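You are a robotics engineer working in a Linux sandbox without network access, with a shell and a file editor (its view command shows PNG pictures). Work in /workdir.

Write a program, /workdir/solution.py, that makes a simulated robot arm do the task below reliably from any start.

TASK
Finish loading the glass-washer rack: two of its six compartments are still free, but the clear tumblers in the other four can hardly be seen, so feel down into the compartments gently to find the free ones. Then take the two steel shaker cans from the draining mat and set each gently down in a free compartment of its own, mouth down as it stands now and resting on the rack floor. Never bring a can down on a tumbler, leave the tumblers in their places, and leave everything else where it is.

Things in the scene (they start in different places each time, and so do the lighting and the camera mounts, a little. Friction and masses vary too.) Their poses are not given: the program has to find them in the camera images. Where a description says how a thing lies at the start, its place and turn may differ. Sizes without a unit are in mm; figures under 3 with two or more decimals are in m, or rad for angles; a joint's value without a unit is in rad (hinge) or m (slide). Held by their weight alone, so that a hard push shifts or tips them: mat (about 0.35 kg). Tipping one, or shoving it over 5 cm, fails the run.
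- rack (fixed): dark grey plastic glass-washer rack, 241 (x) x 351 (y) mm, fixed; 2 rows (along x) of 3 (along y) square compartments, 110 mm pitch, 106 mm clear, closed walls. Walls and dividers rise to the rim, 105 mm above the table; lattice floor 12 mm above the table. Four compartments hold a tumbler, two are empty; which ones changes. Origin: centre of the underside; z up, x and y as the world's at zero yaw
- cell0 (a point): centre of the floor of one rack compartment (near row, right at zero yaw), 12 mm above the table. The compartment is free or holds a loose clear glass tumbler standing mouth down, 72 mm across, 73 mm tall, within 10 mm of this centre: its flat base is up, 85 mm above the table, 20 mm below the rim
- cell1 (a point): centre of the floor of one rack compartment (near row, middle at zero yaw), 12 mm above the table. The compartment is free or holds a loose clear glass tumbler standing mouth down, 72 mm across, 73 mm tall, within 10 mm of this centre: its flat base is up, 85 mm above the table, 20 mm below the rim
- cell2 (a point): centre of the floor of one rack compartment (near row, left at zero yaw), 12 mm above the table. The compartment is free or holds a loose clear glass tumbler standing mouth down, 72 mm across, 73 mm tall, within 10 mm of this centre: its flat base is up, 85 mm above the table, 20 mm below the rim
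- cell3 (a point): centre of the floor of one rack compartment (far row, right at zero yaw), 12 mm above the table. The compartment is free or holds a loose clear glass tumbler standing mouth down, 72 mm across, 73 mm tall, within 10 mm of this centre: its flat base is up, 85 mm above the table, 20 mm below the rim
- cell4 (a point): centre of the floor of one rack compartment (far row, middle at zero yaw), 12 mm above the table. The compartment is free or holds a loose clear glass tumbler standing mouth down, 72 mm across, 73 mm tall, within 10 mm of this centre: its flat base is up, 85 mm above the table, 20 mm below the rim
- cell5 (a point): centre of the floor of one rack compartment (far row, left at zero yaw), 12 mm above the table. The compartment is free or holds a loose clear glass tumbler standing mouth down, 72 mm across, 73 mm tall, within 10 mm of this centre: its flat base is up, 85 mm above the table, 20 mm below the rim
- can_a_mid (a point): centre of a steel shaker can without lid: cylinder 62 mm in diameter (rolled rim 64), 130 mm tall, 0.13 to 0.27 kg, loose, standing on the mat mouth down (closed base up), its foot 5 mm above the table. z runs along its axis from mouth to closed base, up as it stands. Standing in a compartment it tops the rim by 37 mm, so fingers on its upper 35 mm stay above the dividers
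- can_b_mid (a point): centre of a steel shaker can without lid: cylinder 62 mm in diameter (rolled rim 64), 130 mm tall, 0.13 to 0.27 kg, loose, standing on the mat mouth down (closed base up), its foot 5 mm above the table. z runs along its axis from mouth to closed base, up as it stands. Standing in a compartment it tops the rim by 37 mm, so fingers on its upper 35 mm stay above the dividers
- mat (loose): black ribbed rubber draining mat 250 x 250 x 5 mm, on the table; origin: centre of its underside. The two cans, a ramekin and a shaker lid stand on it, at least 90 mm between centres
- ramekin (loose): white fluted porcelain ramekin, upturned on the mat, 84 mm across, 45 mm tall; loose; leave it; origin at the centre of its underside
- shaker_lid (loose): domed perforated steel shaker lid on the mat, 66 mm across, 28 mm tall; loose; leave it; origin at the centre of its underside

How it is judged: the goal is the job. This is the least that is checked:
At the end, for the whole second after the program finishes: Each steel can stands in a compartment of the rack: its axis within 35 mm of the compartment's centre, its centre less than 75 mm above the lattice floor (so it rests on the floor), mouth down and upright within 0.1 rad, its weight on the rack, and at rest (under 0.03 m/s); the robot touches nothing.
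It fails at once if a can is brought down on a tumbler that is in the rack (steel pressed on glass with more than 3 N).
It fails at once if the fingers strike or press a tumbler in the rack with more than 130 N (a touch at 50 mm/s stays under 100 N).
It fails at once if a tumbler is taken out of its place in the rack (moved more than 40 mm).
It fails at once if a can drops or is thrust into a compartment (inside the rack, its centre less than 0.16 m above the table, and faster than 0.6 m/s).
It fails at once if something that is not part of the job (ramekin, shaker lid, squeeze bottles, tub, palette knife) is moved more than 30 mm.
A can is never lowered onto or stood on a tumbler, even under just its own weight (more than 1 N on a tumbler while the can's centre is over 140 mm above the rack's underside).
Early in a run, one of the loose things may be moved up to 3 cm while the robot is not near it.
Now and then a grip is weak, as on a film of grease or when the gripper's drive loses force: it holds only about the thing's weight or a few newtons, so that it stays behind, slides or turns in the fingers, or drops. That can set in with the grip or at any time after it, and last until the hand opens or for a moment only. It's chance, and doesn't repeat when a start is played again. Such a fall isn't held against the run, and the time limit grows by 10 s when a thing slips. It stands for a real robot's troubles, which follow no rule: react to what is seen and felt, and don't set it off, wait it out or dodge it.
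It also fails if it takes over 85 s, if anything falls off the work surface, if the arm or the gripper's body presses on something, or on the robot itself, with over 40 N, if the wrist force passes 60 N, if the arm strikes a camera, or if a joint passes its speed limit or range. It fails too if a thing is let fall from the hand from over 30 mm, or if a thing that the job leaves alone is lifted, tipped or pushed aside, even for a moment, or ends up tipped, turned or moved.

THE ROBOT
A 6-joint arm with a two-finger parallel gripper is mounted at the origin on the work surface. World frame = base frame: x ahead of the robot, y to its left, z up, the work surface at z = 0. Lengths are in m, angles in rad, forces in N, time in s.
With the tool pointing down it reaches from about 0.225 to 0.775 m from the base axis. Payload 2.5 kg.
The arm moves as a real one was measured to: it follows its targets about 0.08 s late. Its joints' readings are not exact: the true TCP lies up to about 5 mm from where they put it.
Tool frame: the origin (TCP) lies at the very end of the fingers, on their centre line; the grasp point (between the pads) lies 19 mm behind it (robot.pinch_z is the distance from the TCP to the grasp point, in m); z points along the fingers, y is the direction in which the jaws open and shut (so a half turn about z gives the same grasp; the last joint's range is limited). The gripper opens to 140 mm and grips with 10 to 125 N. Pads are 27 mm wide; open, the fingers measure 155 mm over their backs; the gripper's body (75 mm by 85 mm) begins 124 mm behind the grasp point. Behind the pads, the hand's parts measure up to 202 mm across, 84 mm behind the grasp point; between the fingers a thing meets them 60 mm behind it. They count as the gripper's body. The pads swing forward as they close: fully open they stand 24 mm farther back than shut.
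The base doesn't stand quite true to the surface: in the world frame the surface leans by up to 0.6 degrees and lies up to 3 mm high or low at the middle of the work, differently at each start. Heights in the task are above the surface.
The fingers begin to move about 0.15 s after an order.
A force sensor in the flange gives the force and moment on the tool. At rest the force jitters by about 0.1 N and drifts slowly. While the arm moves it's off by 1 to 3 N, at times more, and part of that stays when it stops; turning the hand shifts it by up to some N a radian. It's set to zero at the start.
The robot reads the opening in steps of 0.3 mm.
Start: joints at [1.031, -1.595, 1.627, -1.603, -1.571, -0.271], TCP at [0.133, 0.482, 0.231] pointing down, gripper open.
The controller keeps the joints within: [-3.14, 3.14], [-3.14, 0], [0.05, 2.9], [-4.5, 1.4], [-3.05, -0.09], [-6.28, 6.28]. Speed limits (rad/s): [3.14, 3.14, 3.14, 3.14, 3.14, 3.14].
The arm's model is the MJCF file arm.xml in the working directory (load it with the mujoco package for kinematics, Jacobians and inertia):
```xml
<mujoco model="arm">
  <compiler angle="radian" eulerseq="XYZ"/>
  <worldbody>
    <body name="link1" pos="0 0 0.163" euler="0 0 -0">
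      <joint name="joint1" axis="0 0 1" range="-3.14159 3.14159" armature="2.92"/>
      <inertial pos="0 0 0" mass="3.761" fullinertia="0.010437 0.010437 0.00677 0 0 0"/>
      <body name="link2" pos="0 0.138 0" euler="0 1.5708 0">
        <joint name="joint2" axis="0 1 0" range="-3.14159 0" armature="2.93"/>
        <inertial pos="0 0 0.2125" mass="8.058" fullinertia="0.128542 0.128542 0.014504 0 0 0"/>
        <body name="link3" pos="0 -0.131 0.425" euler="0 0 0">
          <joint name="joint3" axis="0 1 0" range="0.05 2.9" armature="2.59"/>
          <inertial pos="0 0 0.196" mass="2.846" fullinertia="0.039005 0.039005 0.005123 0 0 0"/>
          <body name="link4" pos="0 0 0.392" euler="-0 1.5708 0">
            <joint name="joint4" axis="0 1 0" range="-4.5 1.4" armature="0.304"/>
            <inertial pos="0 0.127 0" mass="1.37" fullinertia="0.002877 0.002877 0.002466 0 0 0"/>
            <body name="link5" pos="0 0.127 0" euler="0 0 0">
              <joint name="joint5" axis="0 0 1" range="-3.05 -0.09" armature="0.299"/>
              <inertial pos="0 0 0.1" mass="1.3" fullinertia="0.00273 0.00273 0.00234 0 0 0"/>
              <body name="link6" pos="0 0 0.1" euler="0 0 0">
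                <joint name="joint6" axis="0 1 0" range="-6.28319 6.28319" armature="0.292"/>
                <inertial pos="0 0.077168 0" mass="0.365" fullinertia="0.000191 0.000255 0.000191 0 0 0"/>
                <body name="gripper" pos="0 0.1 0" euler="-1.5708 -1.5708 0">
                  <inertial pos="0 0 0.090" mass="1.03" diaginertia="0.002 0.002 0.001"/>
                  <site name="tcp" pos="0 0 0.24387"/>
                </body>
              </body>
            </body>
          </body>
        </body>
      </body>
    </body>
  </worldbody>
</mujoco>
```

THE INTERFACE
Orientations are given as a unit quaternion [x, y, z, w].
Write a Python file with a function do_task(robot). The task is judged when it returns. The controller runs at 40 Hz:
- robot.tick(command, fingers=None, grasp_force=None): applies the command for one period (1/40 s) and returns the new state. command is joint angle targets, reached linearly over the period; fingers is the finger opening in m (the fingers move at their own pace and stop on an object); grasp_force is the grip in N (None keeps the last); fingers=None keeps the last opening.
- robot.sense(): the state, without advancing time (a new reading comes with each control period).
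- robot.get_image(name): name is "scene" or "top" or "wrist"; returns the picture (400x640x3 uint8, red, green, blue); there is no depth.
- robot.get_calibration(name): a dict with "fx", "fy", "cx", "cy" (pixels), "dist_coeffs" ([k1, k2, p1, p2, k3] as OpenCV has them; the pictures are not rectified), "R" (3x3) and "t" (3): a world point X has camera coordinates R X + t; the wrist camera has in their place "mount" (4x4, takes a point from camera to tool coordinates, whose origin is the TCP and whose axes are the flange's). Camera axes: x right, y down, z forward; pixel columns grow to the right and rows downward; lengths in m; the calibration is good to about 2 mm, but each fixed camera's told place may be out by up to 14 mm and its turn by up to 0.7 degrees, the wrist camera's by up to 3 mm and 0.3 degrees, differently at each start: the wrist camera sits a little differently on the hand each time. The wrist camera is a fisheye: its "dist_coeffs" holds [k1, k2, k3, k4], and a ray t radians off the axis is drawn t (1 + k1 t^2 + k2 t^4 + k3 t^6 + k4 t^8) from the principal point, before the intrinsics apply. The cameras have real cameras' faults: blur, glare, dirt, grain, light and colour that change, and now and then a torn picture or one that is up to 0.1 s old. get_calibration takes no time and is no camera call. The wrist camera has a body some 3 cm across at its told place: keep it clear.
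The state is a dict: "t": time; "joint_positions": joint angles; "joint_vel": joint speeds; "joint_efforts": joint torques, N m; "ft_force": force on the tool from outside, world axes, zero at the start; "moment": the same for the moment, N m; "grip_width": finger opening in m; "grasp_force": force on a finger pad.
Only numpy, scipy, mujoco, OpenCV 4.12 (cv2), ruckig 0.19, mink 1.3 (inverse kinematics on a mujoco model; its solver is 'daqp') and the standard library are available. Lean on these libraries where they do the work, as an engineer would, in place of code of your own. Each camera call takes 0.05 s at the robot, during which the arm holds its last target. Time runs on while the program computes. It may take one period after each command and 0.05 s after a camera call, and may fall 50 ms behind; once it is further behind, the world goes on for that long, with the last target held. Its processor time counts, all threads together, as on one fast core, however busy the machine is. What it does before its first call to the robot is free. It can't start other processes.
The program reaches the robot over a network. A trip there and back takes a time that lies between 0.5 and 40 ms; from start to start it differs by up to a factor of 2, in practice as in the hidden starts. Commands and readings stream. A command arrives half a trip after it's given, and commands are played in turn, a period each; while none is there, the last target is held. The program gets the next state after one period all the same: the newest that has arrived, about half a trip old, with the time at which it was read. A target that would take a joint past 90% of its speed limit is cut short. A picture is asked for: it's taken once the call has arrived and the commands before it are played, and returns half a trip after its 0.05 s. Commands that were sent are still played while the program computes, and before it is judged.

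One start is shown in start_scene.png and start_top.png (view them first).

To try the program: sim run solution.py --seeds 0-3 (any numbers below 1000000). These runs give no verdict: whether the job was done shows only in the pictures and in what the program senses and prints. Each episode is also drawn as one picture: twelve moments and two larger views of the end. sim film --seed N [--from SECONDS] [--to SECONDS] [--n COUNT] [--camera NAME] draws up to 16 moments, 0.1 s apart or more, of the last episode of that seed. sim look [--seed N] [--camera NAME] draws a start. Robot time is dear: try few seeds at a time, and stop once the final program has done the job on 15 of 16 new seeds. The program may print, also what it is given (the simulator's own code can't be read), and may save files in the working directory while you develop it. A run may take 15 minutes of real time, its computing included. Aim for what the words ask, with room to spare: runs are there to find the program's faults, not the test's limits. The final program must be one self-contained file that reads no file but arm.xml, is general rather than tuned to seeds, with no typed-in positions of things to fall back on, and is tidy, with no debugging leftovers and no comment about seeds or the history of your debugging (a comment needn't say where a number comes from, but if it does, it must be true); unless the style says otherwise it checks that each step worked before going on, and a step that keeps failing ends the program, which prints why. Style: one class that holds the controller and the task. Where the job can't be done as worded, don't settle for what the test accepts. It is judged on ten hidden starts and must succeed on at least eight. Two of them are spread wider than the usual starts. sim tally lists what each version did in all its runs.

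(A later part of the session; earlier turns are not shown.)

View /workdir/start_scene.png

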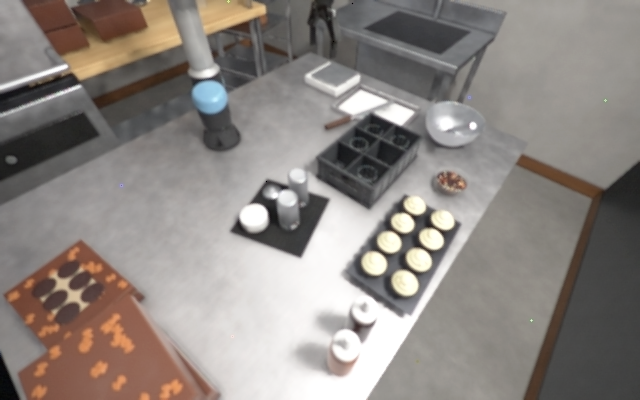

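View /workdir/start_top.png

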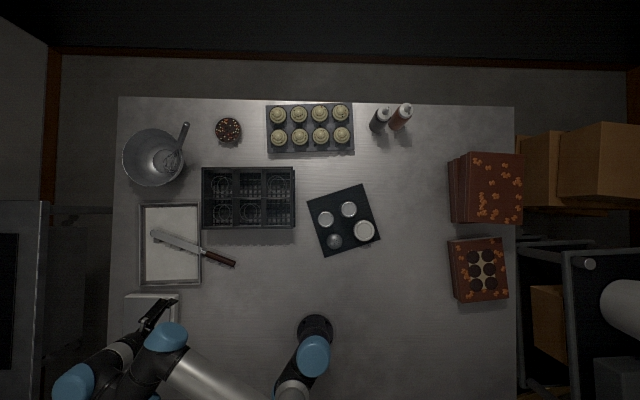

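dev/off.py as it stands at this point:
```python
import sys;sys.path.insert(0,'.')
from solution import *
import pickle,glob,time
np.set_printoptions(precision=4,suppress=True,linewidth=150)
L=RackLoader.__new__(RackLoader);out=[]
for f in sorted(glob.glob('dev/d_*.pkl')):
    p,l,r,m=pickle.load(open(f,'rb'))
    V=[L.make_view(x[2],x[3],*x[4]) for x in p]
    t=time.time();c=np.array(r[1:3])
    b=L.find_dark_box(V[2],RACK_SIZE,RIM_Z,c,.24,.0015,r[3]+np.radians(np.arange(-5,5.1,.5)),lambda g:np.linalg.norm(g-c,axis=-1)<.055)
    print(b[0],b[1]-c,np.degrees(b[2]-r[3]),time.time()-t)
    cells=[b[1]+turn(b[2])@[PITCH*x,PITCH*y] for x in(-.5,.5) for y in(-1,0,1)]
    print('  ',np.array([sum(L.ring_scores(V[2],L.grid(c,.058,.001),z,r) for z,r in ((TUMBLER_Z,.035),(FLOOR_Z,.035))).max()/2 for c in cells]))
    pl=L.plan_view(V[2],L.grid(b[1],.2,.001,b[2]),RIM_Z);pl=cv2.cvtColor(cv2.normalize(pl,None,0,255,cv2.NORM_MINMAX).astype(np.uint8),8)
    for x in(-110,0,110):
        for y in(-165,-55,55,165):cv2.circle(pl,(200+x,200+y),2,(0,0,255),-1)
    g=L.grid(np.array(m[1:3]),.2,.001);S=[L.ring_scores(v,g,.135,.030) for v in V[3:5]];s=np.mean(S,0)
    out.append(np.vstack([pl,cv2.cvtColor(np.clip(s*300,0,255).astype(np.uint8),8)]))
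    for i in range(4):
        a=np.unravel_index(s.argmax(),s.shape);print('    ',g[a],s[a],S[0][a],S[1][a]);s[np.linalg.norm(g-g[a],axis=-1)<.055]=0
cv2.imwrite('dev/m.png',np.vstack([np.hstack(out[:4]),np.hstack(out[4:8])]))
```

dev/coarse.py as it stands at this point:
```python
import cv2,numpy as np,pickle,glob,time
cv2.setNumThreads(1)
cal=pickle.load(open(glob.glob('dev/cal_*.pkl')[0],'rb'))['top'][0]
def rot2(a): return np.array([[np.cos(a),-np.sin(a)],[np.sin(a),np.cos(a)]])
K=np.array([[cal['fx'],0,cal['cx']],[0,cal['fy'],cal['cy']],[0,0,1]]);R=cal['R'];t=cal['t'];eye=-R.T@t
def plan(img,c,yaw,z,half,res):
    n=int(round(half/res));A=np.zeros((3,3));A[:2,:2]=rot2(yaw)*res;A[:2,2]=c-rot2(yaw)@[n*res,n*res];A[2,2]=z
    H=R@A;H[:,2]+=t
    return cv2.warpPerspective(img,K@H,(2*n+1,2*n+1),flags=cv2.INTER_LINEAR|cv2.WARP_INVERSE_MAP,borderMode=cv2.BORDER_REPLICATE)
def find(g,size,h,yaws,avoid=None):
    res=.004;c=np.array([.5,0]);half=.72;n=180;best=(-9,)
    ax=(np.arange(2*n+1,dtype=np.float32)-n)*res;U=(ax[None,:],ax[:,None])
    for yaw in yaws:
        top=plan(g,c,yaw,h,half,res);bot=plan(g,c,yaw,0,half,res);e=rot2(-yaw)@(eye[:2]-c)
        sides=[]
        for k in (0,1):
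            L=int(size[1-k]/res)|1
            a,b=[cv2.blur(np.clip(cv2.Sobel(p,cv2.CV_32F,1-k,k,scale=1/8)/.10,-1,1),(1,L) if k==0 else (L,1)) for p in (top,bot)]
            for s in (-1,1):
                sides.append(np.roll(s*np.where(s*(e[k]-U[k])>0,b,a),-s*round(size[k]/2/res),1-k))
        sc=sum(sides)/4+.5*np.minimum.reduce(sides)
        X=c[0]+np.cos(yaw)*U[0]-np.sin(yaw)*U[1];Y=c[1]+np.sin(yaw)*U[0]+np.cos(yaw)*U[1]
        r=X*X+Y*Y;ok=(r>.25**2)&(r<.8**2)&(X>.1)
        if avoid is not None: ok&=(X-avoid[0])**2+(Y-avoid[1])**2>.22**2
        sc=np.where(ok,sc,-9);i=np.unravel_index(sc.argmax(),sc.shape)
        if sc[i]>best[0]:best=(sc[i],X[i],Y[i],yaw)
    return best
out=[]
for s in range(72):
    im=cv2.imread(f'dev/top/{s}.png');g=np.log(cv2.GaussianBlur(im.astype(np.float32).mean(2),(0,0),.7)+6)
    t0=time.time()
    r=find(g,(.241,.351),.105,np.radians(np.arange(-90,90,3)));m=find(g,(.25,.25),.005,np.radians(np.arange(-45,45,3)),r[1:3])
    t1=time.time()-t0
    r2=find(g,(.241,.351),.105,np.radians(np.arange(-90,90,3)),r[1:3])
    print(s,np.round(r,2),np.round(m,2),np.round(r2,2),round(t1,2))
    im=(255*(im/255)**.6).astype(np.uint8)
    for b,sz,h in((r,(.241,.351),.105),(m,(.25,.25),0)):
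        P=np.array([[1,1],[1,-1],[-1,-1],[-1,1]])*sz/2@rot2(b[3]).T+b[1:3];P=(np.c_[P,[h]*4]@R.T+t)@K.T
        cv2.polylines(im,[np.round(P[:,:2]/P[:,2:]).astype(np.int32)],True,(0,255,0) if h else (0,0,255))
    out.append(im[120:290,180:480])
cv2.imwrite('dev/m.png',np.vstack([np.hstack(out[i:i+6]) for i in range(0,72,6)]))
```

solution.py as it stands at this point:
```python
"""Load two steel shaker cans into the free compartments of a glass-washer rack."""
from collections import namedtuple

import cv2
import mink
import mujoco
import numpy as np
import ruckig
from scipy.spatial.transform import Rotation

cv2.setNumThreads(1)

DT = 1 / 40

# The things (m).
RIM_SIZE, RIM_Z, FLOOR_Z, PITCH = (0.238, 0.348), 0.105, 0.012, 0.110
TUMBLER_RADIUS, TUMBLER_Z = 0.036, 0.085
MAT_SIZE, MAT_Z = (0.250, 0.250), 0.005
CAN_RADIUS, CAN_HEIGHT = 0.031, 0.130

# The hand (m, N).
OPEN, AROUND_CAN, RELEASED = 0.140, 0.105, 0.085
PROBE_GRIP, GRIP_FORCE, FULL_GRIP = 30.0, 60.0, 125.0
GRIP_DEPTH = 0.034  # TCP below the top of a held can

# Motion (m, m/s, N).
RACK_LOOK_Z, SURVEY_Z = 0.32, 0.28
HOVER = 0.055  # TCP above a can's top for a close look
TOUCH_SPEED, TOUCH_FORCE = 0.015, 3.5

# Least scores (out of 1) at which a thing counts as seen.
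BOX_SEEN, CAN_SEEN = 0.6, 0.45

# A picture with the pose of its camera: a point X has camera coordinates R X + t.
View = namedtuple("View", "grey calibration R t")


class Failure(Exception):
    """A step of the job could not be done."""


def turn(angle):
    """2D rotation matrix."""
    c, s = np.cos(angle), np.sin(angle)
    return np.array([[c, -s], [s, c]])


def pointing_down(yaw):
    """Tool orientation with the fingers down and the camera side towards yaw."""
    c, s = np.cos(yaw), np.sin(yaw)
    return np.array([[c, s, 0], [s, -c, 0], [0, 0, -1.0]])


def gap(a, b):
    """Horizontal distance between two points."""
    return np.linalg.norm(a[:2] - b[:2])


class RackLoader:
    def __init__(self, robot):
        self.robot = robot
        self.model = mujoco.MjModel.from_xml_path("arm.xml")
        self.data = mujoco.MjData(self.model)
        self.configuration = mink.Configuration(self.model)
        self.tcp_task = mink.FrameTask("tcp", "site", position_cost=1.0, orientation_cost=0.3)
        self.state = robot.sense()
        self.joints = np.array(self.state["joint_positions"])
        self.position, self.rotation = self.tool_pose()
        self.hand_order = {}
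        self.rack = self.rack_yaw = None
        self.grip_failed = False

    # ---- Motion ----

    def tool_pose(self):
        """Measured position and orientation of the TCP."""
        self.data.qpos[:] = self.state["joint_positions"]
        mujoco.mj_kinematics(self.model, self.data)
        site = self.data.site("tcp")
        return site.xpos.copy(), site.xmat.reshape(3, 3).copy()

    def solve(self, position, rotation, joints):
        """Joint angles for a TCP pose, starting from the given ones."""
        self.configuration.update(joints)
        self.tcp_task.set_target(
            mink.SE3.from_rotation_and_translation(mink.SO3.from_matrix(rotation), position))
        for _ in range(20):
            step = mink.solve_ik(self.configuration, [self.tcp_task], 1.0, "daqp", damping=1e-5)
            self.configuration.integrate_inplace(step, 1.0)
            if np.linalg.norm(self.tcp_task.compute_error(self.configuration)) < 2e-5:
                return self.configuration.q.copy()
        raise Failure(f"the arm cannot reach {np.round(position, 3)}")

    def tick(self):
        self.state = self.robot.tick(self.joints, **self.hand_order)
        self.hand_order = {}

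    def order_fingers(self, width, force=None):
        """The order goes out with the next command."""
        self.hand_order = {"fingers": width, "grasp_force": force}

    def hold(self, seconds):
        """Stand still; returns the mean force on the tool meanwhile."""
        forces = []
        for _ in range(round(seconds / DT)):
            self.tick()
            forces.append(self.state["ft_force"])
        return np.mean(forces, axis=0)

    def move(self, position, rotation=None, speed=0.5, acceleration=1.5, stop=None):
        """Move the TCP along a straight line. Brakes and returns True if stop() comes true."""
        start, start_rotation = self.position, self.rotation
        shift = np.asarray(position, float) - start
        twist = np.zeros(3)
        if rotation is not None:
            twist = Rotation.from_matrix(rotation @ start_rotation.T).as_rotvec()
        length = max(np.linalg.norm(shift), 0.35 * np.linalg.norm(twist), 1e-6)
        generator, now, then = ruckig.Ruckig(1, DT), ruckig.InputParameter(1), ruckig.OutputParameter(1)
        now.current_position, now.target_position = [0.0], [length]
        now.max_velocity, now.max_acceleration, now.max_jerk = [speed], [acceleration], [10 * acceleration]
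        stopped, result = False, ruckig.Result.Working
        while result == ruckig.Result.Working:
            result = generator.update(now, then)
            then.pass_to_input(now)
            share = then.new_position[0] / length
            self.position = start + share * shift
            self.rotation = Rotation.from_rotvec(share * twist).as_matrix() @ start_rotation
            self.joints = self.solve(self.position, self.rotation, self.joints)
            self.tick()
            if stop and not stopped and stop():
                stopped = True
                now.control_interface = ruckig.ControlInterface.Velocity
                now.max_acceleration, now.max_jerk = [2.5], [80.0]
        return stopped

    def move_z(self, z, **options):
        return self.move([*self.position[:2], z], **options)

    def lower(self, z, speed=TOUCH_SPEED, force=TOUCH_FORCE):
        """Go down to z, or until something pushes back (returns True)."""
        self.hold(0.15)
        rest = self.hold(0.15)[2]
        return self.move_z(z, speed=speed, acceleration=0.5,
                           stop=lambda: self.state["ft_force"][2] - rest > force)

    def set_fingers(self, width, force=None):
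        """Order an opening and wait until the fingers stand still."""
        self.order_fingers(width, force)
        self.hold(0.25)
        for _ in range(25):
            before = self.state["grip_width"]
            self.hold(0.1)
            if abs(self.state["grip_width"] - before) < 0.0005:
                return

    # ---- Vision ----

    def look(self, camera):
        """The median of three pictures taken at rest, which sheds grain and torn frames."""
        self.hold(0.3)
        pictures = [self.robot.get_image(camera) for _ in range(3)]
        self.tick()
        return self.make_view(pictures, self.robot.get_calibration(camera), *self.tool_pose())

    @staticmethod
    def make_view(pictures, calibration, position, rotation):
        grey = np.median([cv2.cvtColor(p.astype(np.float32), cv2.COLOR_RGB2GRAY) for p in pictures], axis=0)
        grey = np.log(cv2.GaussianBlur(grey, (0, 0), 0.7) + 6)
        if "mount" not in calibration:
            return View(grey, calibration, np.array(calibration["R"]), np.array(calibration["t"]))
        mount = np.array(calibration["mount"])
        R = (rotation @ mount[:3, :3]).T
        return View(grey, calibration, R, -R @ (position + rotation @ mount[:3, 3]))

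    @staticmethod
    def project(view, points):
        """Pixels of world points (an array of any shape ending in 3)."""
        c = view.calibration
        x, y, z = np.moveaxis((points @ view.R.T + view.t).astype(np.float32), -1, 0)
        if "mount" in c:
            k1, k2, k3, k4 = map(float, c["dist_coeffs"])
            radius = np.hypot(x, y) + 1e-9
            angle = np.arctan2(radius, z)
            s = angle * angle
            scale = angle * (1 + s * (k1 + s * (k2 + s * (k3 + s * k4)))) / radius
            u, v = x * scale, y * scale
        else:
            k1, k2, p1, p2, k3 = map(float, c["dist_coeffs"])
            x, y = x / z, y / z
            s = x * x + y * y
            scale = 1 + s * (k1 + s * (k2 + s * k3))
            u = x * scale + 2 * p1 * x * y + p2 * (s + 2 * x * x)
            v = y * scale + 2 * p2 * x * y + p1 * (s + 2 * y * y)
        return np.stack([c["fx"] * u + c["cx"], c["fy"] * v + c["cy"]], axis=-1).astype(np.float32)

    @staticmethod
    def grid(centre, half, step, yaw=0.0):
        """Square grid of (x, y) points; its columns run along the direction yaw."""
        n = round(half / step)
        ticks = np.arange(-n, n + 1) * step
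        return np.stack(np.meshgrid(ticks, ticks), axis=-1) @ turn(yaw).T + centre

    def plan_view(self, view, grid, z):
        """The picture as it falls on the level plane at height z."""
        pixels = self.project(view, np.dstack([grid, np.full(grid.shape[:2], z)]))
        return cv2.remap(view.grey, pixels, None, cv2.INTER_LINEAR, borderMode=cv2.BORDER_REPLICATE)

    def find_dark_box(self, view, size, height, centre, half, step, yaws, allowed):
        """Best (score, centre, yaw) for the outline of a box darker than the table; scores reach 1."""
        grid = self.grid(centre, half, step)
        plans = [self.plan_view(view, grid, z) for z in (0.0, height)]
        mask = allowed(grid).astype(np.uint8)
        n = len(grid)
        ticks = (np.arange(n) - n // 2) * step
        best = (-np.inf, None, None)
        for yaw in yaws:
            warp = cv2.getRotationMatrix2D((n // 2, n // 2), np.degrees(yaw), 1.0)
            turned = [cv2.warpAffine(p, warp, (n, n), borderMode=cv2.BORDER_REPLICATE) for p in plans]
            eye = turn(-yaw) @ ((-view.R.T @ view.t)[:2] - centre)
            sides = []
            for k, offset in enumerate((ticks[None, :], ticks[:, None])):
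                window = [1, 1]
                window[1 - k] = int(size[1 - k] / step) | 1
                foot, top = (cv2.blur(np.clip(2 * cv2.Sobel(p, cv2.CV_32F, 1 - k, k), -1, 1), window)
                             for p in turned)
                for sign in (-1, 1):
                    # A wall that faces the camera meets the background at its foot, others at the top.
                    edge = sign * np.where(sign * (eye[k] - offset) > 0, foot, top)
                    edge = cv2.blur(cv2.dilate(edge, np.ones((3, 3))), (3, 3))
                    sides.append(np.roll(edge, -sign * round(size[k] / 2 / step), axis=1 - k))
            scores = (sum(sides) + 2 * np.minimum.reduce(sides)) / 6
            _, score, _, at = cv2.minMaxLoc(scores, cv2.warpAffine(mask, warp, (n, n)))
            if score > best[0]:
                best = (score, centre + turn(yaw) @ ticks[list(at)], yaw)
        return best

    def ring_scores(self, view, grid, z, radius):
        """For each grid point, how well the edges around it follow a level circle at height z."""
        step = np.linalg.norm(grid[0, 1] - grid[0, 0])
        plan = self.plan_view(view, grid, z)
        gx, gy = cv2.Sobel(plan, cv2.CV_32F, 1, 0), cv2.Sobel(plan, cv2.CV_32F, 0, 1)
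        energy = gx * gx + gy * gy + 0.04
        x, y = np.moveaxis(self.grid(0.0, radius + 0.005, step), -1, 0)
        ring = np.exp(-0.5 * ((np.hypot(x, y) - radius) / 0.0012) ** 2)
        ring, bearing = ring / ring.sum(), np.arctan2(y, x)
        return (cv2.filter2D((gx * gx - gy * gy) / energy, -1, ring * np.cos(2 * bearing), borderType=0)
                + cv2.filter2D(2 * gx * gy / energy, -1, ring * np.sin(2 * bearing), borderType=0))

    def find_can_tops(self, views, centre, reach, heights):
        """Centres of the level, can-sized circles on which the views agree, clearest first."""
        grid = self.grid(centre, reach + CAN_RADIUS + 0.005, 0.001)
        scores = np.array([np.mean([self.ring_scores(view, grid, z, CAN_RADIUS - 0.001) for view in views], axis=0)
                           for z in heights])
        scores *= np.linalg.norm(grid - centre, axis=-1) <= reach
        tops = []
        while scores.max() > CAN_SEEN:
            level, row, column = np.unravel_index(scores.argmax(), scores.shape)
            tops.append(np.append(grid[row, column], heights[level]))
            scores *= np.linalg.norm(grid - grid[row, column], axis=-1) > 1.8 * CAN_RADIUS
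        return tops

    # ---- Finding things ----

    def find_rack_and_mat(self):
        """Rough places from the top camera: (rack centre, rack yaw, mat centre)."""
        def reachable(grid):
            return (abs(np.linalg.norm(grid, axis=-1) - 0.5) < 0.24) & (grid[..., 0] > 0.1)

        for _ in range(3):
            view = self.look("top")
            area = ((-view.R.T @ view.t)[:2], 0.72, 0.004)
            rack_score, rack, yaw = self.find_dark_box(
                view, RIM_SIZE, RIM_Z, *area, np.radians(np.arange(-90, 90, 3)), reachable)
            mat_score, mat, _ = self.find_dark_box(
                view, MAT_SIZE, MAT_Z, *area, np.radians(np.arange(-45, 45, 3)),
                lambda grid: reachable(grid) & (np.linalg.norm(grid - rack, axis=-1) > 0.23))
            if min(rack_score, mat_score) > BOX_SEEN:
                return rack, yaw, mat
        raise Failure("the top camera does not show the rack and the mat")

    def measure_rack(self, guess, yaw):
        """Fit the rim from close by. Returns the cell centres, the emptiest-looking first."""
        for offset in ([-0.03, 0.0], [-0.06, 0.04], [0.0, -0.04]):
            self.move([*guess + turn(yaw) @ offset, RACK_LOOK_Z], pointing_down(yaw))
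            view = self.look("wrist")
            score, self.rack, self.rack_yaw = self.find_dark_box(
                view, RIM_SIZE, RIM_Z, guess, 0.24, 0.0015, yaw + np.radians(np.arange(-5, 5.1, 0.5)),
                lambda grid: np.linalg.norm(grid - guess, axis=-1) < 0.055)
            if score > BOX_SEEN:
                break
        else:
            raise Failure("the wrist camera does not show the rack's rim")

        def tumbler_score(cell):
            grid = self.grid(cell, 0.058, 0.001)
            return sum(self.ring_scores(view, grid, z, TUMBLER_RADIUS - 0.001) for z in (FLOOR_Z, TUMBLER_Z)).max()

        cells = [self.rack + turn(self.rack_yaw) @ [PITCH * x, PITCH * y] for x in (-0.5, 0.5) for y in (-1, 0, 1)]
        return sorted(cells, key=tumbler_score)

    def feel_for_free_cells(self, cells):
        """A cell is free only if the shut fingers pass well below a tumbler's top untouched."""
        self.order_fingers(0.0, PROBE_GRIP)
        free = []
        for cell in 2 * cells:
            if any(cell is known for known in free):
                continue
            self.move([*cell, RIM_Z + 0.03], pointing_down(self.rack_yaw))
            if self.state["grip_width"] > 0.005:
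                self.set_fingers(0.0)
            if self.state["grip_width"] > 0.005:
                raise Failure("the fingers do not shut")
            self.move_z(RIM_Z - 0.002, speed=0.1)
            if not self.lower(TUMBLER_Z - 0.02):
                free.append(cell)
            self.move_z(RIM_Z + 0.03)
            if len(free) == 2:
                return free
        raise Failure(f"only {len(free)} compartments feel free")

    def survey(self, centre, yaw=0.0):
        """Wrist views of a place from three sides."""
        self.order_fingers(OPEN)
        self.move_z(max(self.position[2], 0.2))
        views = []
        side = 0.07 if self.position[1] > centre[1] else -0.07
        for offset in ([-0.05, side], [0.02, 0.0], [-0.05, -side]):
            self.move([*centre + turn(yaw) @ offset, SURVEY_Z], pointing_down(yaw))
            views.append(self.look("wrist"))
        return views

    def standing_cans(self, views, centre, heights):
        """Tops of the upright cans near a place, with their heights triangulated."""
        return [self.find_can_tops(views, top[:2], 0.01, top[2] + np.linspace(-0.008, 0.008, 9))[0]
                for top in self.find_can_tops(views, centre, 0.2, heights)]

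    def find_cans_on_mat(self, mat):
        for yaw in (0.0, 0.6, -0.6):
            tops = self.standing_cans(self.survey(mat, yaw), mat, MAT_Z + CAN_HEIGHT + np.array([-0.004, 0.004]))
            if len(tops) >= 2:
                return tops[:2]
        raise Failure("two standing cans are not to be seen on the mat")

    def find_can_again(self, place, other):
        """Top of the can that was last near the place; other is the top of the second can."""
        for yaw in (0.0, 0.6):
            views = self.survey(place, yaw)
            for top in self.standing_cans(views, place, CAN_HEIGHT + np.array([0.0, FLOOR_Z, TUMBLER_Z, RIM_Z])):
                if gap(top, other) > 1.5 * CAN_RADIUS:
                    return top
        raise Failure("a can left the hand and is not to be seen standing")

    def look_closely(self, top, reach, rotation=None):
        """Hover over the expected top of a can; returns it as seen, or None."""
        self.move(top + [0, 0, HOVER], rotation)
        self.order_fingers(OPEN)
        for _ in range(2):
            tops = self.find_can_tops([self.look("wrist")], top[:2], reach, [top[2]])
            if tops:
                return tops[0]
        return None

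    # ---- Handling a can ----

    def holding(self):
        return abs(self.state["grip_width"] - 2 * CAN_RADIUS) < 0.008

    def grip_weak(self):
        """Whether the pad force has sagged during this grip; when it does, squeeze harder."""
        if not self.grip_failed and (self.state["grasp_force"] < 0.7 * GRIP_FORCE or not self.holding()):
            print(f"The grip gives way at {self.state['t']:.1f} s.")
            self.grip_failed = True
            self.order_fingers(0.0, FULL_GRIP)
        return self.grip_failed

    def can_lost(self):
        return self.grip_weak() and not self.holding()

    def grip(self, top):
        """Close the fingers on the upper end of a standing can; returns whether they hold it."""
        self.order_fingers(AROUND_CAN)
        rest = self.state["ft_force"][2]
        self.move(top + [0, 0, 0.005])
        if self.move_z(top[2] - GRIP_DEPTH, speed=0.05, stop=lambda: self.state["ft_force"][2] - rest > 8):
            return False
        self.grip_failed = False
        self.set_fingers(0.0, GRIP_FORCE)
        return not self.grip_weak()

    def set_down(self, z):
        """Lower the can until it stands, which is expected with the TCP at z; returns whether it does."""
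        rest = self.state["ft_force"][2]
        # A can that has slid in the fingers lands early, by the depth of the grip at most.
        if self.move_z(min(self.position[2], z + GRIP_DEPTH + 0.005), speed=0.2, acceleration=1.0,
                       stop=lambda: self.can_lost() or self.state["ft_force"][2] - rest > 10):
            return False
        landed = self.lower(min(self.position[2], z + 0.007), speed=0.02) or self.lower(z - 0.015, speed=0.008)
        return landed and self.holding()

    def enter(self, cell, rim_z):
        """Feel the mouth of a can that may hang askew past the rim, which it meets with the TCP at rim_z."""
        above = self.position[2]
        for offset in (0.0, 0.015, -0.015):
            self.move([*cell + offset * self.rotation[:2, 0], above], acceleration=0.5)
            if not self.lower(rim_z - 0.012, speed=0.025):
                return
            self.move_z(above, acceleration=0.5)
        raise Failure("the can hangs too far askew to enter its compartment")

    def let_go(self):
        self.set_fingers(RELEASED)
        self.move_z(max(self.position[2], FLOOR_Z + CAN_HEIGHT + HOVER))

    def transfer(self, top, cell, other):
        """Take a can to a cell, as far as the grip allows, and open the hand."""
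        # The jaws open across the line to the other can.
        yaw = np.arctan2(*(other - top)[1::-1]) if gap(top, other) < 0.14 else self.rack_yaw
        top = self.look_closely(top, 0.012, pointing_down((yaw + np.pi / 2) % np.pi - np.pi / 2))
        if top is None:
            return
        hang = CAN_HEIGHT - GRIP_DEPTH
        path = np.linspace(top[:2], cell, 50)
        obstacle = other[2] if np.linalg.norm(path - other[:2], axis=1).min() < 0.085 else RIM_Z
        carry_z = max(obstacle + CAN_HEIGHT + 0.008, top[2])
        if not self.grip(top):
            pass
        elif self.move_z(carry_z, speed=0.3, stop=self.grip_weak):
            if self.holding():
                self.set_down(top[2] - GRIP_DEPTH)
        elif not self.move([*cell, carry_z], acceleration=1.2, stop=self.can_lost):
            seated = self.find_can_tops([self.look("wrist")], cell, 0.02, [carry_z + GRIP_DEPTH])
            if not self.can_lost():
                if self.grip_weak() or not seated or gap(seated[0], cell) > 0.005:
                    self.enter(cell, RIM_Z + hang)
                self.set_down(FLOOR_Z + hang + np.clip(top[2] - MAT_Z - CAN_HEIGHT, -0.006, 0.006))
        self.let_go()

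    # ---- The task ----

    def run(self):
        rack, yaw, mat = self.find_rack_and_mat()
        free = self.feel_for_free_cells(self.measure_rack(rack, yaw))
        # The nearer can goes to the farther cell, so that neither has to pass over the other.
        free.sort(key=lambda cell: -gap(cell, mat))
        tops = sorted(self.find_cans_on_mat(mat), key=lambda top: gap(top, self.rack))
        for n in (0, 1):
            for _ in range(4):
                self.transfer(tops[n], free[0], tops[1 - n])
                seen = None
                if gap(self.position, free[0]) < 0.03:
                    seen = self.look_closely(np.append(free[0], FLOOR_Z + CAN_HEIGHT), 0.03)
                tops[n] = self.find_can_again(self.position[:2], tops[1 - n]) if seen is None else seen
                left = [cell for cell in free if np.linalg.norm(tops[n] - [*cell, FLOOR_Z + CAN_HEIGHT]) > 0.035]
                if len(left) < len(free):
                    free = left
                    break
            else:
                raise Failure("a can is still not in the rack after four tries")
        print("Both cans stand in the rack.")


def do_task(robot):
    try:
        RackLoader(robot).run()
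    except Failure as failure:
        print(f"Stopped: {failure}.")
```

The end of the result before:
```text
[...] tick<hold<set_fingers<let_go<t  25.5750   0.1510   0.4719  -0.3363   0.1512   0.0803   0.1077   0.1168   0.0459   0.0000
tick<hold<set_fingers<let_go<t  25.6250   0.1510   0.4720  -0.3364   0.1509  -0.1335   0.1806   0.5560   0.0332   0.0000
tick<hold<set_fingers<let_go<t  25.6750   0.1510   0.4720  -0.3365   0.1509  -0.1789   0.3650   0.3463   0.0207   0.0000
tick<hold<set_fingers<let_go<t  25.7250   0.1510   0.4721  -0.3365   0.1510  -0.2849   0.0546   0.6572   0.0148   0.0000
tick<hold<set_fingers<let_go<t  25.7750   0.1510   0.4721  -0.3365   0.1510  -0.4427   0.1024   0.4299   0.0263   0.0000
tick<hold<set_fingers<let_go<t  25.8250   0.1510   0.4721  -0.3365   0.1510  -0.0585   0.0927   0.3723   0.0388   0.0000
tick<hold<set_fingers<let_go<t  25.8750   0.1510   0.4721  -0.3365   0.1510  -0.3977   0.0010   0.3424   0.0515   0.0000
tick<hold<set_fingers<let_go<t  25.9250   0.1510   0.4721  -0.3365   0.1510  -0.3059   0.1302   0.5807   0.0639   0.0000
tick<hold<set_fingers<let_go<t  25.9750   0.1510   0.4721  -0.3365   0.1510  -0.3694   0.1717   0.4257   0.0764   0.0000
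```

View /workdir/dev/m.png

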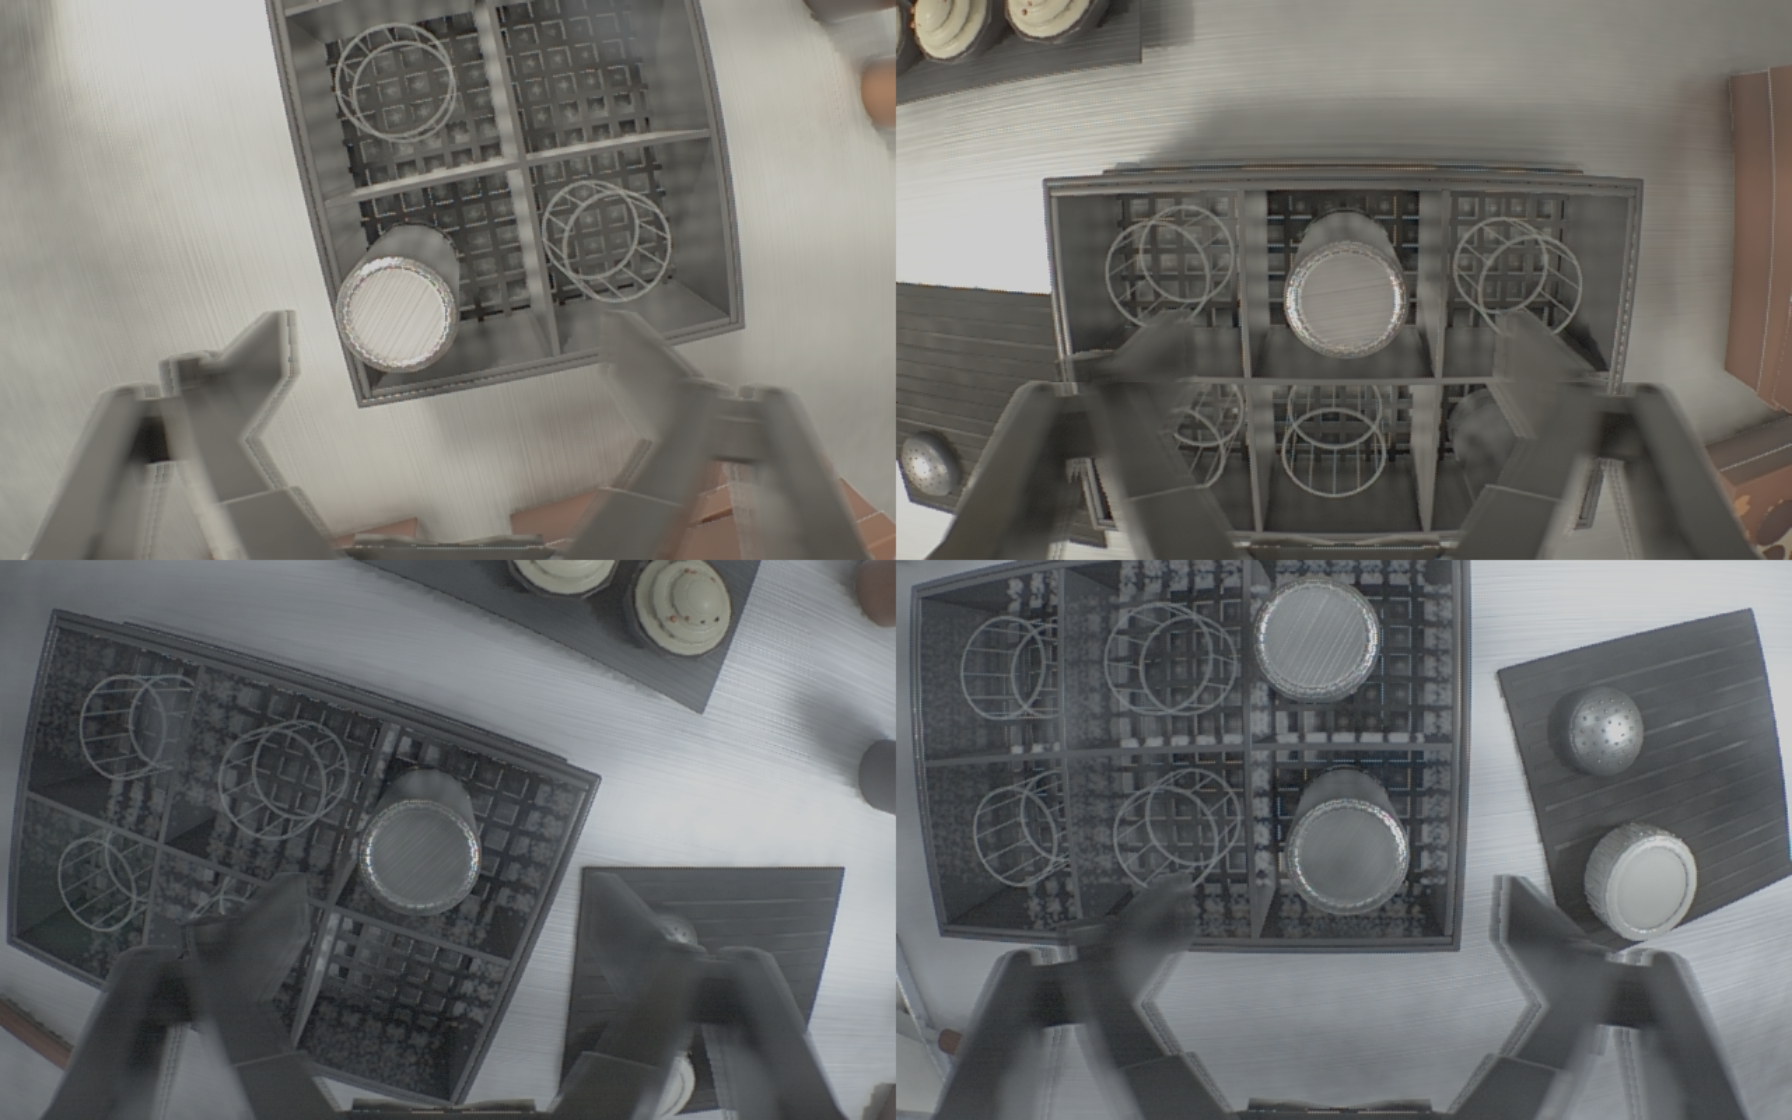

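```bash
cd /workdir; python - <<'E'
s=open('solution.py').read()
def rep(a,b):
    global s
    assert s.count(a)==1,a
    s=s.replace(a,b)
rep("30.0, 60.0, 125.0","30.0, 50.0, 125.0")
rep("GRIP_DEPTH = 0.034  # TCP below the top of a held can\n","GRIP_DEPTH = 0.034  # TCP below the top of a held can\nHANG = CAN_HEIGHT - GRIP_DEPTH  # mouth of a held can below the TCP\n")
rep("        self.grip_failed = False\n\n    # ---- Motion","        self.gripping = self.grip_weakened = False\n\n    # ---- Motion")
rep('''    def tick(self):
        self.state = self.robot.tick(self.joints, **self.hand_order)
        self.hand_order = {}
''','''    def tick(self):
        """One control period. If the pad force on a held can sags, squeeze harder at once."""
        self.state = self.robot.tick(self.joints, **self.hand_order)
        self.hand_order = {}
        if self.gripping and not self.grip_weakened:
            if self.state["grasp_force"] < 0.85 * GRIP_FORCE or self.hand_empty():
                print(f"The grip gives way at {self.state['t']:.1f} s.")
                self.grip_weakened = True
                self.order_fingers(0.0, FULL_GRIP)
''')
rep('''    def look(self, camera):
        """The median of three pictures''','''    def look(self, camera, count=3):
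        """The median of some pictures''')
rep("get_image(camera) for _ in range(3)","get_image(camera) for _ in range(count)")
rep('''step, yaw=0.0):
        """Square grid of (x, y) points; its columns run along the direction yaw."""''','''step):
        """Square grid of (x, y) points; x grows with the column, y with the row."""''')
rep("axis=-1) @ turn(yaw).T + centre","axis=-1) + centre")
rep('''        return [self.find_can_tops(views, top[:2], 0.01, top[2] + np.linspace(-0.008, 0.008, 9))[0]
                for top in self.find_can_tops(views, centre, 0.2, heights)]''','''        tops = []
        for rough in self.find_can_tops(views, centre, 0.2, heights):
            tops += self.find_can_tops(views, rough[:2], 0.01, rough[2] + np.linspace(-0.008, 0.008, 9))[:1]
        return tops''')
rep('''        generator, now, then = ruckig.Ruckig(1, DT), ruckig.InputParameter(1), ruckig.OutputParameter(1)''','''        generator = ruckig.Ruckig(1, DT)
        now, then = ruckig.InputParameter(1), ruckig.OutputParameter(1)''')
rep("        for cell in 2 * cells:\n","        for cell in 2 * cells:  # a second round, in case a touch was a false alarm\n")
s=s[:s.index("    # ---- Handling a can")]+'''    # ---- Handling a can ----

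    def hand_empty(self):
        return self.state["grip_width"] < 1.4 * CAN_RADIUS

    def grip(self, top):
        """Close the fingers on the upper end of a standing can; returns whether they hold it firmly."""
        self.order_fingers(AROUND_CAN)
        rest = self.state["ft_force"][2]
        self.move(top + [0, 0, 0.005])
        if self.move_z(top[2] - GRIP_DEPTH, speed=0.04, stop=lambda: self.state["ft_force"][2] - rest > 6):
            return False
        self.set_fingers(0.0, GRIP_FORCE)
        self.gripping, self.grip_weakened = True, False
        self.tick()
        return not self.grip_weakened and abs(self.state["grip_width"] - 2 * CAN_RADIUS) < 0.006

    def lift(self, z):
        """Raise the can; if the grip gives way, stand it back and return False."""
        start = self.position[2]
        if not self.move_z(z, speed=0.3, acceleration=1.0, stop=lambda: self.grip_weakened):
            return True
        self.set_down(start)
        return False

    def set_down(self, z):
        """Lower the can to where it stands, with the TCP near z. Returns False if it snags on the way."""
        if self.hand_empty():
            return True
        rest = self.state["ft_force"][2]
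        # A can that has slid in the fingers lands early, by the depth of the grip at most.
        if self.move_z(min(self.position[2], z + GRIP_DEPTH + 0.005), speed=0.15, acceleration=1.0,
                       stop=lambda: self.hand_empty() or self.state["ft_force"][2] - rest > 12):
            return self.hand_empty()
        if not self.lower(min(self.position[2], z + 0.008), speed=0.02):
            self.lower(z - 0.015, speed=0.008)
        return True

    def insert(self, cell, height_error):
        """Stand the can, which hangs above the cell, on the cell's floor."""
        above, standing = self.position[2], FLOOR_Z + HANG + height_error
        seen = self.find_can_tops([self.look("wrist", count=1)], cell, 0.02, [above + GRIP_DEPTH])
        if seen and gap(seen[0], cell) < 0.006 and not self.grip_weakened and self.set_down(standing):
            return
        # The can may hang askew between the pads: feel its mouth past the rim.
        for offset in (0.0, 0.015, -0.015):
            if self.hand_empty():
                return
            self.move_z(above, acceleration=0.5)
            self.move([*cell + offset * self.rotation[:2, 0], above], acceleration=0.5)
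            if not self.lower(RIM_Z + HANG - 0.012, speed=0.025) and self.set_down(standing):
                return
        raise Failure("the can in the hand will not go into its compartment")

    def let_go(self):
        self.gripping = False
        self.set_fingers(max(RELEASED, self.state["grip_width"]))
        if self.state["grip_width"] < RELEASED - 0.01:
            raise Failure("the fingers do not open")
        self.move_z(max(self.position[2], FLOOR_Z + CAN_HEIGHT + HOVER))

    def transfer(self, top, cell, other):
        """Take a can to a cell, as far as the grip allows; other is the top of the second can."""
        # When the cans stand close together, the jaws open across the line between them.
        x, y, _ = other - top
        yaw = np.arctan2(y, x) if gap(top, other) < 0.115 else self.rack_yaw
        top = self.look_closely(top, 0.012, pointing_down((yaw + np.pi / 2) % np.pi - np.pi / 2))
        if top is None:
            return
        # The can clears what lies on its way even if it slides down to the fingertips.
        path = np.linspace(top[:2], cell, 50)
        obstacle = other[2] if np.linalg.norm(path - other[:2], axis=1).min() < 0.085 else RIM_Z
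        carry_z = obstacle + CAN_HEIGHT + 0.008
        if self.grip(top) and self.lift(carry_z):
            if not self.move([*cell, carry_z], acceleration=1.2, stop=self.hand_empty):
                self.insert(cell, np.clip(top[2] - MAT_Z - CAN_HEIGHT, -0.006, 0.006))
        self.let_go()

    # ---- The task ----

    def load_can(self, top, free, other):
        """Try until the can is seen standing in a free cell. Returns its top and the cells left."""
        for _ in range(4):
            self.transfer(top, free[0], other)
            top = None
            if gap(self.position, free[0]) < 0.03:
                top = self.look_closely(np.append(free[0], FLOOR_Z + CAN_HEIGHT), 0.034)
            if top is None:
                top = self.find_can_again(self.position[:2], other)
            left = [cell for cell in free if np.linalg.norm(top - [*cell, FLOOR_Z + CAN_HEIGHT]) > 0.035]
            if len(left) < len(free):
                return top, left
        raise Failure("a can is still not in the rack after four tries")

    def run(self):
        rack, yaw, mat = self.find_rack_and_mat()
        free = self.feel_for_free_cells(self.measure_rack(rack, yaw))
        # The nearer can goes first, to the farther cell, so that one seldom passes over the other.
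        free.sort(key=lambda cell: -gap(cell, mat))
        first, second = sorted(self.find_cans_on_mat(mat), key=lambda top: gap(top, self.rack))
        first, free = self.load_can(first, free, second)
        self.load_can(second, free, first)
        print("Both cans stand in the rack.")


def do_task(robot):
    try:
        RackLoader(robot).run()
    except Failure as failure:
        print(f"Stopped: {failure}.")
'''
rep('''        self.set_down(start)
        return False''','''        if not self.set_down(start):
            raise Failure("a slipping can cannot be stood back")
        return False''')
rep("self.move_z(max(self.position[2], 0.2))","self.move_z(max(self.position[2], SURVEY_Z - 0.03))")
open('solution.py','w').write(s)
E
sed -i "s/grip_failed/grip_weakened/;s/>50 and s.holding()/>40 and not s.hand_empty()/" dev/inj.txt
cat > dev/c2.py <<'E'
import sys;sys.path.insert(0,'.')
from solution import *
import pickle,glob
cal=pickle.load(open(glob.glob('dev/cal_*.pkl')[0],'rb'))['top'][0]
L=RackLoader.__new__(RackLoader);R=[]
re=lambda g:(abs(np.linalg.norm(g,axis=-1)-.5)<.24)&(g[...,0]>.1)
far=lambda g,c,d:np.linalg.norm(g-c,axis=-1)>d
for s in range(72):
    v=L.make_view([cv2.imread(f'dev/top/{s}.png')[:,:,::-1]],cal,0,0);A=((-v.R.T@v.t)[:2],.72,.004);Y=np.radians(np.arange(-90,90,3))
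    r=L.find_dark_box(v,RIM_SIZE,RIM_Z,*A,Y,re);r2=L.find_dark_box(v,RIM_SIZE,RIM_Z,*A,Y,lambda g:re(g)&far(g,r[1],.05))
    m=L.find_dark_box(v,MAT_SIZE,MAT_Z,*A,Y[15:45],lambda g:re(g)&far(g,r[1],.23));m2=L.find_dark_box(v,MAT_SIZE,MAT_Z,*A,Y[15:45],lambda g:re(g)&far(g,r[1],.23)&far(g,m[1],.06))
    print(s,np.round([r[0],r2[0],m[0],m2[0],*r[1],*m[1],*r2[1]],2))
E
python dev/c2.py; awk 'length>120' solution.py
```

```text
0 [ 1.    0.73  0.99  0.6   0.52 -0.19  0.46  0.25  0.51 -0.26]
1 [ 1.    0.68  0.89  0.64  0.52  0.16  0.59 -0.29  0.5   0.27]
2 [ 1.    0.73  1.    0.61  0.58 -0.1   0.53  0.29  0.57 -0.18]
3 [ 0.94  0.64  1.    0.69  0.54  0.24  0.55 -0.14  0.48  0.24]
4 [ 1.    0.61  0.9   0.55  0.47 -0.32  0.51  0.25  0.46 -0.41]
5 [ 1.    0.57  0.88  0.59  0.53  0.18  0.62 -0.22  0.6   0.12]
6 [ 1.    0.66  0.93  0.62  0.49 -0.21  0.57  0.29  0.57 -0.22]
7 [ 1.    0.66  1.    0.57  0.55  0.16  0.63 -0.2   0.48  0.13]
8 [ 1.    0.7   0.98  0.84  0.55 -0.17  0.52  0.29  0.56 -0.34]
9 [ 1.    0.58  0.87  0.57  0.56  0.22  0.52 -0.33  0.56  0.27]
10 [ 1.    0.73  0.97  0.86  0.56 -0.22  0.52  0.13  0.62 -0.23]
11 [ 0.96  0.51  1.    0.53  0.43 -0.32  0.6   0.08  0.49 -0.33]
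12 [ 1.    0.71  1.    0.65  0.48  0.25  0.49 -0.11  0.49  0.33]
13 [ 1.    0.73  1.    0.51  0.5   0.19  0.47 -0.24  0.5   0.13]
14 [ 0.99  0.57  0.94  0.61  0.61  0.21  0.48 -0.32  0.48 -0.35]
15 [ 1.    0.55  0.88  0.57  0.52 -0.28  0.45  0.15  0.5  -0.43]
16 [ 1.    0.58  1.    0.57  0.53  0.16  0.44 -0.18  0.53  0.09]
17 [ 1.    0.67  1.    0.59  0.54 -0.25  0.47  0.1   0.53 -0.32]
18 [ 1.    0.59  0.96  0.52  0.53  0.21  0.6  -0.17  0.51  0.12]
19 [ 1.    0.86  1.    0.63  0.56  0.14  0.47 -0.22  0.56  0.19]
20 [ 1.    0.83  1.    0.68  0.51  0.24  0.45 -0.2   0.52  0.3 ]
21 [ 1.    0.58  1.    0.58  0.48 -0.23  0.54  0.31  0.42 -0.23]
22 [ 0.86  0.7   1.    0.58  0.57  0.15  0.47 -0.25  0.68  0.06]
23 [ 1.    0.71  0.98  0.56  0.5  -0.22  0.48  0.26  0.44 -0.2 ]
24 [ 1.    0.64  1.    0.56  0.58  0.22  0.47 -0.29  0.57  0.16]
25 [ 0.98  0.68  0.96  0.62  0.59 -0.2   0.6   0.16  0.59  0.08]
26 [ 0.96  0.65  1.    0.53  0.46 -0.33  0.53  0.23  0.53  0.27]
27 [ 1.    0.72  1.    0.52  0.59  0.21  0.47 -0.2   0.64  0.15]
28 [ 0.99  0.58  0.91  0.63  0.44 -0.31  0.57  0.14  0.37 -0.25]
29 [ 1.    0.63  0.88  0.5   0.51 -0.24  0.46  0.2   0.51 -0.31]
30 [ 1.    0.81  1.    0.62  0.52 -0.28  0.54  0.1   0.51 -0.17]
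31 [ 1.    0.65  1.    0.71  0.52  0.26  0.51 -0.11  0.51 -0.05]
32 [ 1.    0.61  1.    0.56  0.49  0.22  0.61 -0.13  0.49  0.16]
33 [ 0.94  0.6   0.99  0.63  0.61  0.2   0.57 -0.18  0.41  0.58]
34 [ 1.    0.79  0.97  0.58  0.46 -0.25  0.59  0.24  0.46 -0.18]
35 [ 0.91  0.77  1.    0.56  0.59  0.07  0.51 -0.28  0.64  0.08]
36 [ 1.    0.59  1.    0.77  0.45 -0.28  0.53  0.12  0.37 -0.27]
37 [ 0.96  0.59  0.88  0.43  0.59  0.18  0.48 -0.33  0.73  0.05]
38 [ 0.91  0.61  1.    0.59  0.45 -0.33  0.58  0.05  0.39 -0.27]
39 [ 1.    0.49  0.96  0.59  0.51  0.26  0.49 -0.21  0.49  0.06]
40 [ 1.    0.75  1.    0.49  0.52  0.21  0.48 -0.24  0.53  0.15]
41 [ 1.    0.55  1.    0.54  0.56 -0.27  0.61  0.1   0.38  0.6 ]
42 [ 1.    0.63  0.88  0.84  0.59 -0.2   0.52  0.32  0.59 -0.38]
43 [ 1.    0.68  1.    0.63  0.51 -0.27  0.63  0.22  0.52 -0.32]
44 [ 0.91  0.68  1.    0.51  0.53 -0.3   0.5   0.18  0.54 -0.37]
45 [ 1.    0.66  1.    0.52  0.48 -0.33  0.54  0.17  0.49 -0.38]
46 [ 1.    0.71  0.9   0.57  0.57 -0.14  0.49  0.23  0.47  0.27]
47 [ 1.    0.79  0.86  0.54  0.51 -0.21  0.54  0.27  0.5  -0.26]
48 [ 0.99  0.82  1.    0.63  0.56 -0.29  0.58  0.09  0.56 -0.38]
49 [ 1.    0.69  1.    0.55  0.53 -0.28  0.61  0.13  0.45 -0.29]
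50 [ 1.    0.64  1.    0.63  0.54 -0.17  0.53  0.2   0.56 -0.36]
51 [ 0.99  0.52  0.97  0.52  0.57  0.23  0.53 -0.17  0.49  0.26]
52 [ 0.99  0.55  0.99  0.61  0.54  0.25  0.51 -0.32  0.46  0.27]
53 [ 1.    0.76  0.93  0.68  0.62  0.11  0.47 -0.28  0.61  0.18]
54 [ 1.    0.73  1.    0.62  0.5   0.13  0.53 -0.26  0.53 -0.19]
55 [ 1.    0.67  1.    0.55  0.53  0.22  0.46 -0.17  0.54  0.27]
56 [ 0.99  0.59  0.87  0.51  0.51 -0.13  0.54  0.29  0.57 -0.12]
57 [ 1.    0.7   1.    0.63  0.5  -0.34  0.54  0.09  0.5  -0.39]
58 [ 1.    0.64  0.89  0.53  0.53  0.03  0.38 -0.31  0.72  0.07]
59 [ 0.78  0.63  1.    0.62  0.6   0.19  0.56 -0.21  0.37  0.62]
60 [ 1.    0.83  0.93  0.67  0.55  0.14  0.61 -0.21  0.55  0.2 ]
61 [ 1.    0.68  1.    0.61  0.55  0.16  0.48 -0.3   0.48  0.14]
62 [ 1.    0.67  0.98  0.55  0.54  0.25  0.49 -0.12  0.49  0.3 ]
63 [ 1.    0.63  1.    0.63  0.53  0.24  0.55 -0.11  0.46  0.24]
64 [ 0.99  0.61  1.    0.57  0.55  0.22  0.64 -0.14  0.47  0.27]
65 [ 1.    0.68  1.    0.64  0.58  0.22  0.51 -0.16  0.5  -0.09]
66 [ 1.    0.72  1.    0.67  0.54  0.14  0.66 -0.24  0.59  0.14]
67 [ 1.    0.69  1.    0.59  0.54  0.21  0.6  -0.18  0.6   0.14]
68 [ 1.    0.59  0.88  0.52  0.54 -0.26  0.54  0.21  0.68  0.22]
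69 [ 0.99  0.68  1.    0.67  0.52 -0.29  0.46  0.23  0.45  0.27]
70 [ 1.    0.6   0.9   0.6   0.56 -0.2   0.54  0.18  0.56  0.  ]
71 [ 1.    0.83  0.98  0.6   0.44 -0.32  0.48  0.25  0.45 -0.38]
```

```bash
cd /workdir; python - <<'E'
s=open('solution.py').read()
a="        grey = np.median([cv2.cvtColor(p.astype(np.float32), cv2.COLOR_RGB2GRAY) for p in pictures], axis=0)\n"
assert a in s
s=s.replace(a,'''        """Log brightness of the brightest channel, so that coloured things do not pass for black."""
        grey = np.median([np.maximum.reduce(cv2.split(p)) for p in pictures], axis=0).astype(np.float32)
''')
open('solution.py','w').write(s)
E
sed -i 's/\*r2\[1\]\]/*m2[1]]/' dev/c2.py; python dev/c2.py | tr -d '[]' | awk '$2-$3<.2 || $4-$5<.25'; sed -i 's/RACK_SIZE/RIM_SIZE/;s/,\.001,b\[2\])/,.001)/' dev/off.py; python dev/off.py | cut -c1-60
```

```text
10  1.    0.72  0.96  0.72  0.56 -0.22  0.52  0.13  0.52  0.06
19  1.    0.86  1.    0.61  0.56  0.14  0.47 -0.22  0.27 -0.67
20  1.    0.82  1.    0.6   0.51  0.24  0.45 -0.2   0.33 -0.64
22  0.86  0.71  1.    0.59  0.57  0.15  0.47 -0.25  0.3   0.57
30  1.    0.8   1.    0.63  0.52 -0.28  0.54  0.1   0.54  0.  
35  0.92  0.77  1.    0.56  0.59  0.07  0.51 -0.28  0.51 -0.2 
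42  1.    0.63  0.88  0.75  0.59 -0.2   0.52  0.32  0.27 -0.64
44  0.88  0.73  1.    0.48  0.53 -0.3   0.5   0.18  0.61  0.19
48  0.99  0.83  1.    0.65  0.56 -0.29  0.58  0.09  0.1   0.65
59  0.76  0.64  1.    0.6   0.6   0.19  0.56 -0.21  0.3   0.62
60  1.    0.82  0.93  0.67  0.55  0.14  0.61 -0.21  0.6  -0.13
71  1.    0.89  0.98  0.6   0.45 -0.33  0.48  0.25  0.11  0.64
0.91548091173172 [ 0.0136 -0.0005] 0.5000000000000007 0.0860
   [0.4187 0.5124 0.5614 0.2396 0.2018 0.5305]
     [0.6547 0.137 ] 0.9138597 0.903672 0.92404747
     [0.5607 0.151 ] 0.7779183 0.74992096 0.8059156
     [0.5527 0.074 ] 0.36487922 0.00642626 0.72333217
     [0.6647 0.061 ] 0.28226918 0.029669605 0.5348688
0.7820656895637512 [-0.0114 -0.0184] -0.9999999999999998 0.0
   [0.5698 0.169  0.5317 0.5634 0.1946 0.5234]
     [0.4922 0.0484] 0.73099506 0.837803 0.6241871
     [0.5062 0.1524] 0.6216361 0.5521308 0.69114137
     [0.5952 0.0104] 0.34495682 0.5625731 0.12734056
     [0.6192 0.1024] 0.26662263 0.44366476 0.089580484
0.8301021456718445 [0.0033 0.0043] -0.4999999999999999 0.081
   [0.1883 0.5977 0.578  0.4964 0.1374 0.5645]
     [ 0.5142 -0.2374] 0.869994 0.8633802 0.8766078
     [ 0.5512 -0.1424] 0.8342727 0.76155037 0.906995
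     [ 0.4432 -0.2714] 0.4098475 0.4376648 0.38203016
     [ 0.4572 -0.2004] 0.22865492 0.39482927 0.062480576
0.872890055179596 [ 0.0107 -0.0122] -1.5000000000000004 0.08
   [0.5535 0.1544 0.1173 0.5746 0.5933 0.5831]
     [ 0.5633 -0.2096] 0.78241587 0.7069913 0.8578404
     [ 0.6053 -0.3766] 0.72549224 0.8158169 0.6351676
     [ 0.6613 -0.2526] 0.38913786 0.1629344 0.6153413
     [ 0.7463 -0.1036] 0.2536278 0.2999277 0.20732789
0.8534863591194153 [-0.0076 -0.0004] 0.9999999999999998 0.07
   [0.4794 0.5082 0.5411 0.2429 0.6015 0.2002]
     [0.5352 0.2158] 0.76163924 0.8451557 0.67812276
     [0.3702 0.2478] 0.7521456 0.7550622 0.74922895
     [0.4762 0.3208] 0.34499687 0.1512261 0.53876764
     [0.4442 0.1798] 0.28929827 0.3128602 0.26573634
0.8847041130065918 [ 0.0043 -0.002 ] 0.0 0.07877588272094727
   [0.5121 0.6061 0.1965 0.4247 0.2292 0.5714]
     [0.536 0.18 ] 0.82067984 0.75175226 0.8896074
     [0.407 0.207] 0.63640344 0.542369 0.7304379
     [0.45  0.078] 0.35124344 0.6882497 0.014237165
     [0.544 0.099] 0.30022967 0.16902524 0.4314341
0.8671157360076904 [0.0006 0.0121] 1.4999999999999998 0.0788
   [0.4199 0.5587 0.2079 0.5311 0.2266 0.5556]
     [0.5833 0.2333] 0.79575574 0.86330813 0.7282033
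     [0.4043 0.3133] 0.6674671 0.63602275 0.6989114
     [0.4623 0.2143] 0.31459382 0.66500896 -0.035821296
     [0.5433 0.3233] 0.29091388 0.5451944 0.036633376
0.8076445460319519 [-0.0133 -0.0026] 1.4999999999999998 0.07
   [0.5467 0.5134 0.1215 0.5593 0.587  0.1524]
     [ 0.585  -0.2804] 0.80912983 0.72714543 0.8911143
     [ 0.469  -0.3844] 0.7213527 0.8589884 0.583717
     [ 0.5    -0.2674] 0.38015568 0.10843036 0.651881
     [ 0.565  -0.3884] 0.29175997 0.0854883 0.49803165
0.8396814465522766 [-0.0019  0.0059] 0.4999999999999999 0.08
   [0.5503 0.173  0.4618 0.5573 0.5752 0.2456]
     [ 0.4247 -0.324 ] 0.7992541 0.7805245 0.81798375
     [ 0.4897 -0.404 ] 0.7528557 0.7961221 0.70958936
     [ 0.4717 -0.235 ] 0.42699248 0.19102973 0.6629552
     [ 0.5637 -0.309 ] 0.26378834 0.51467514 0.012901574
```

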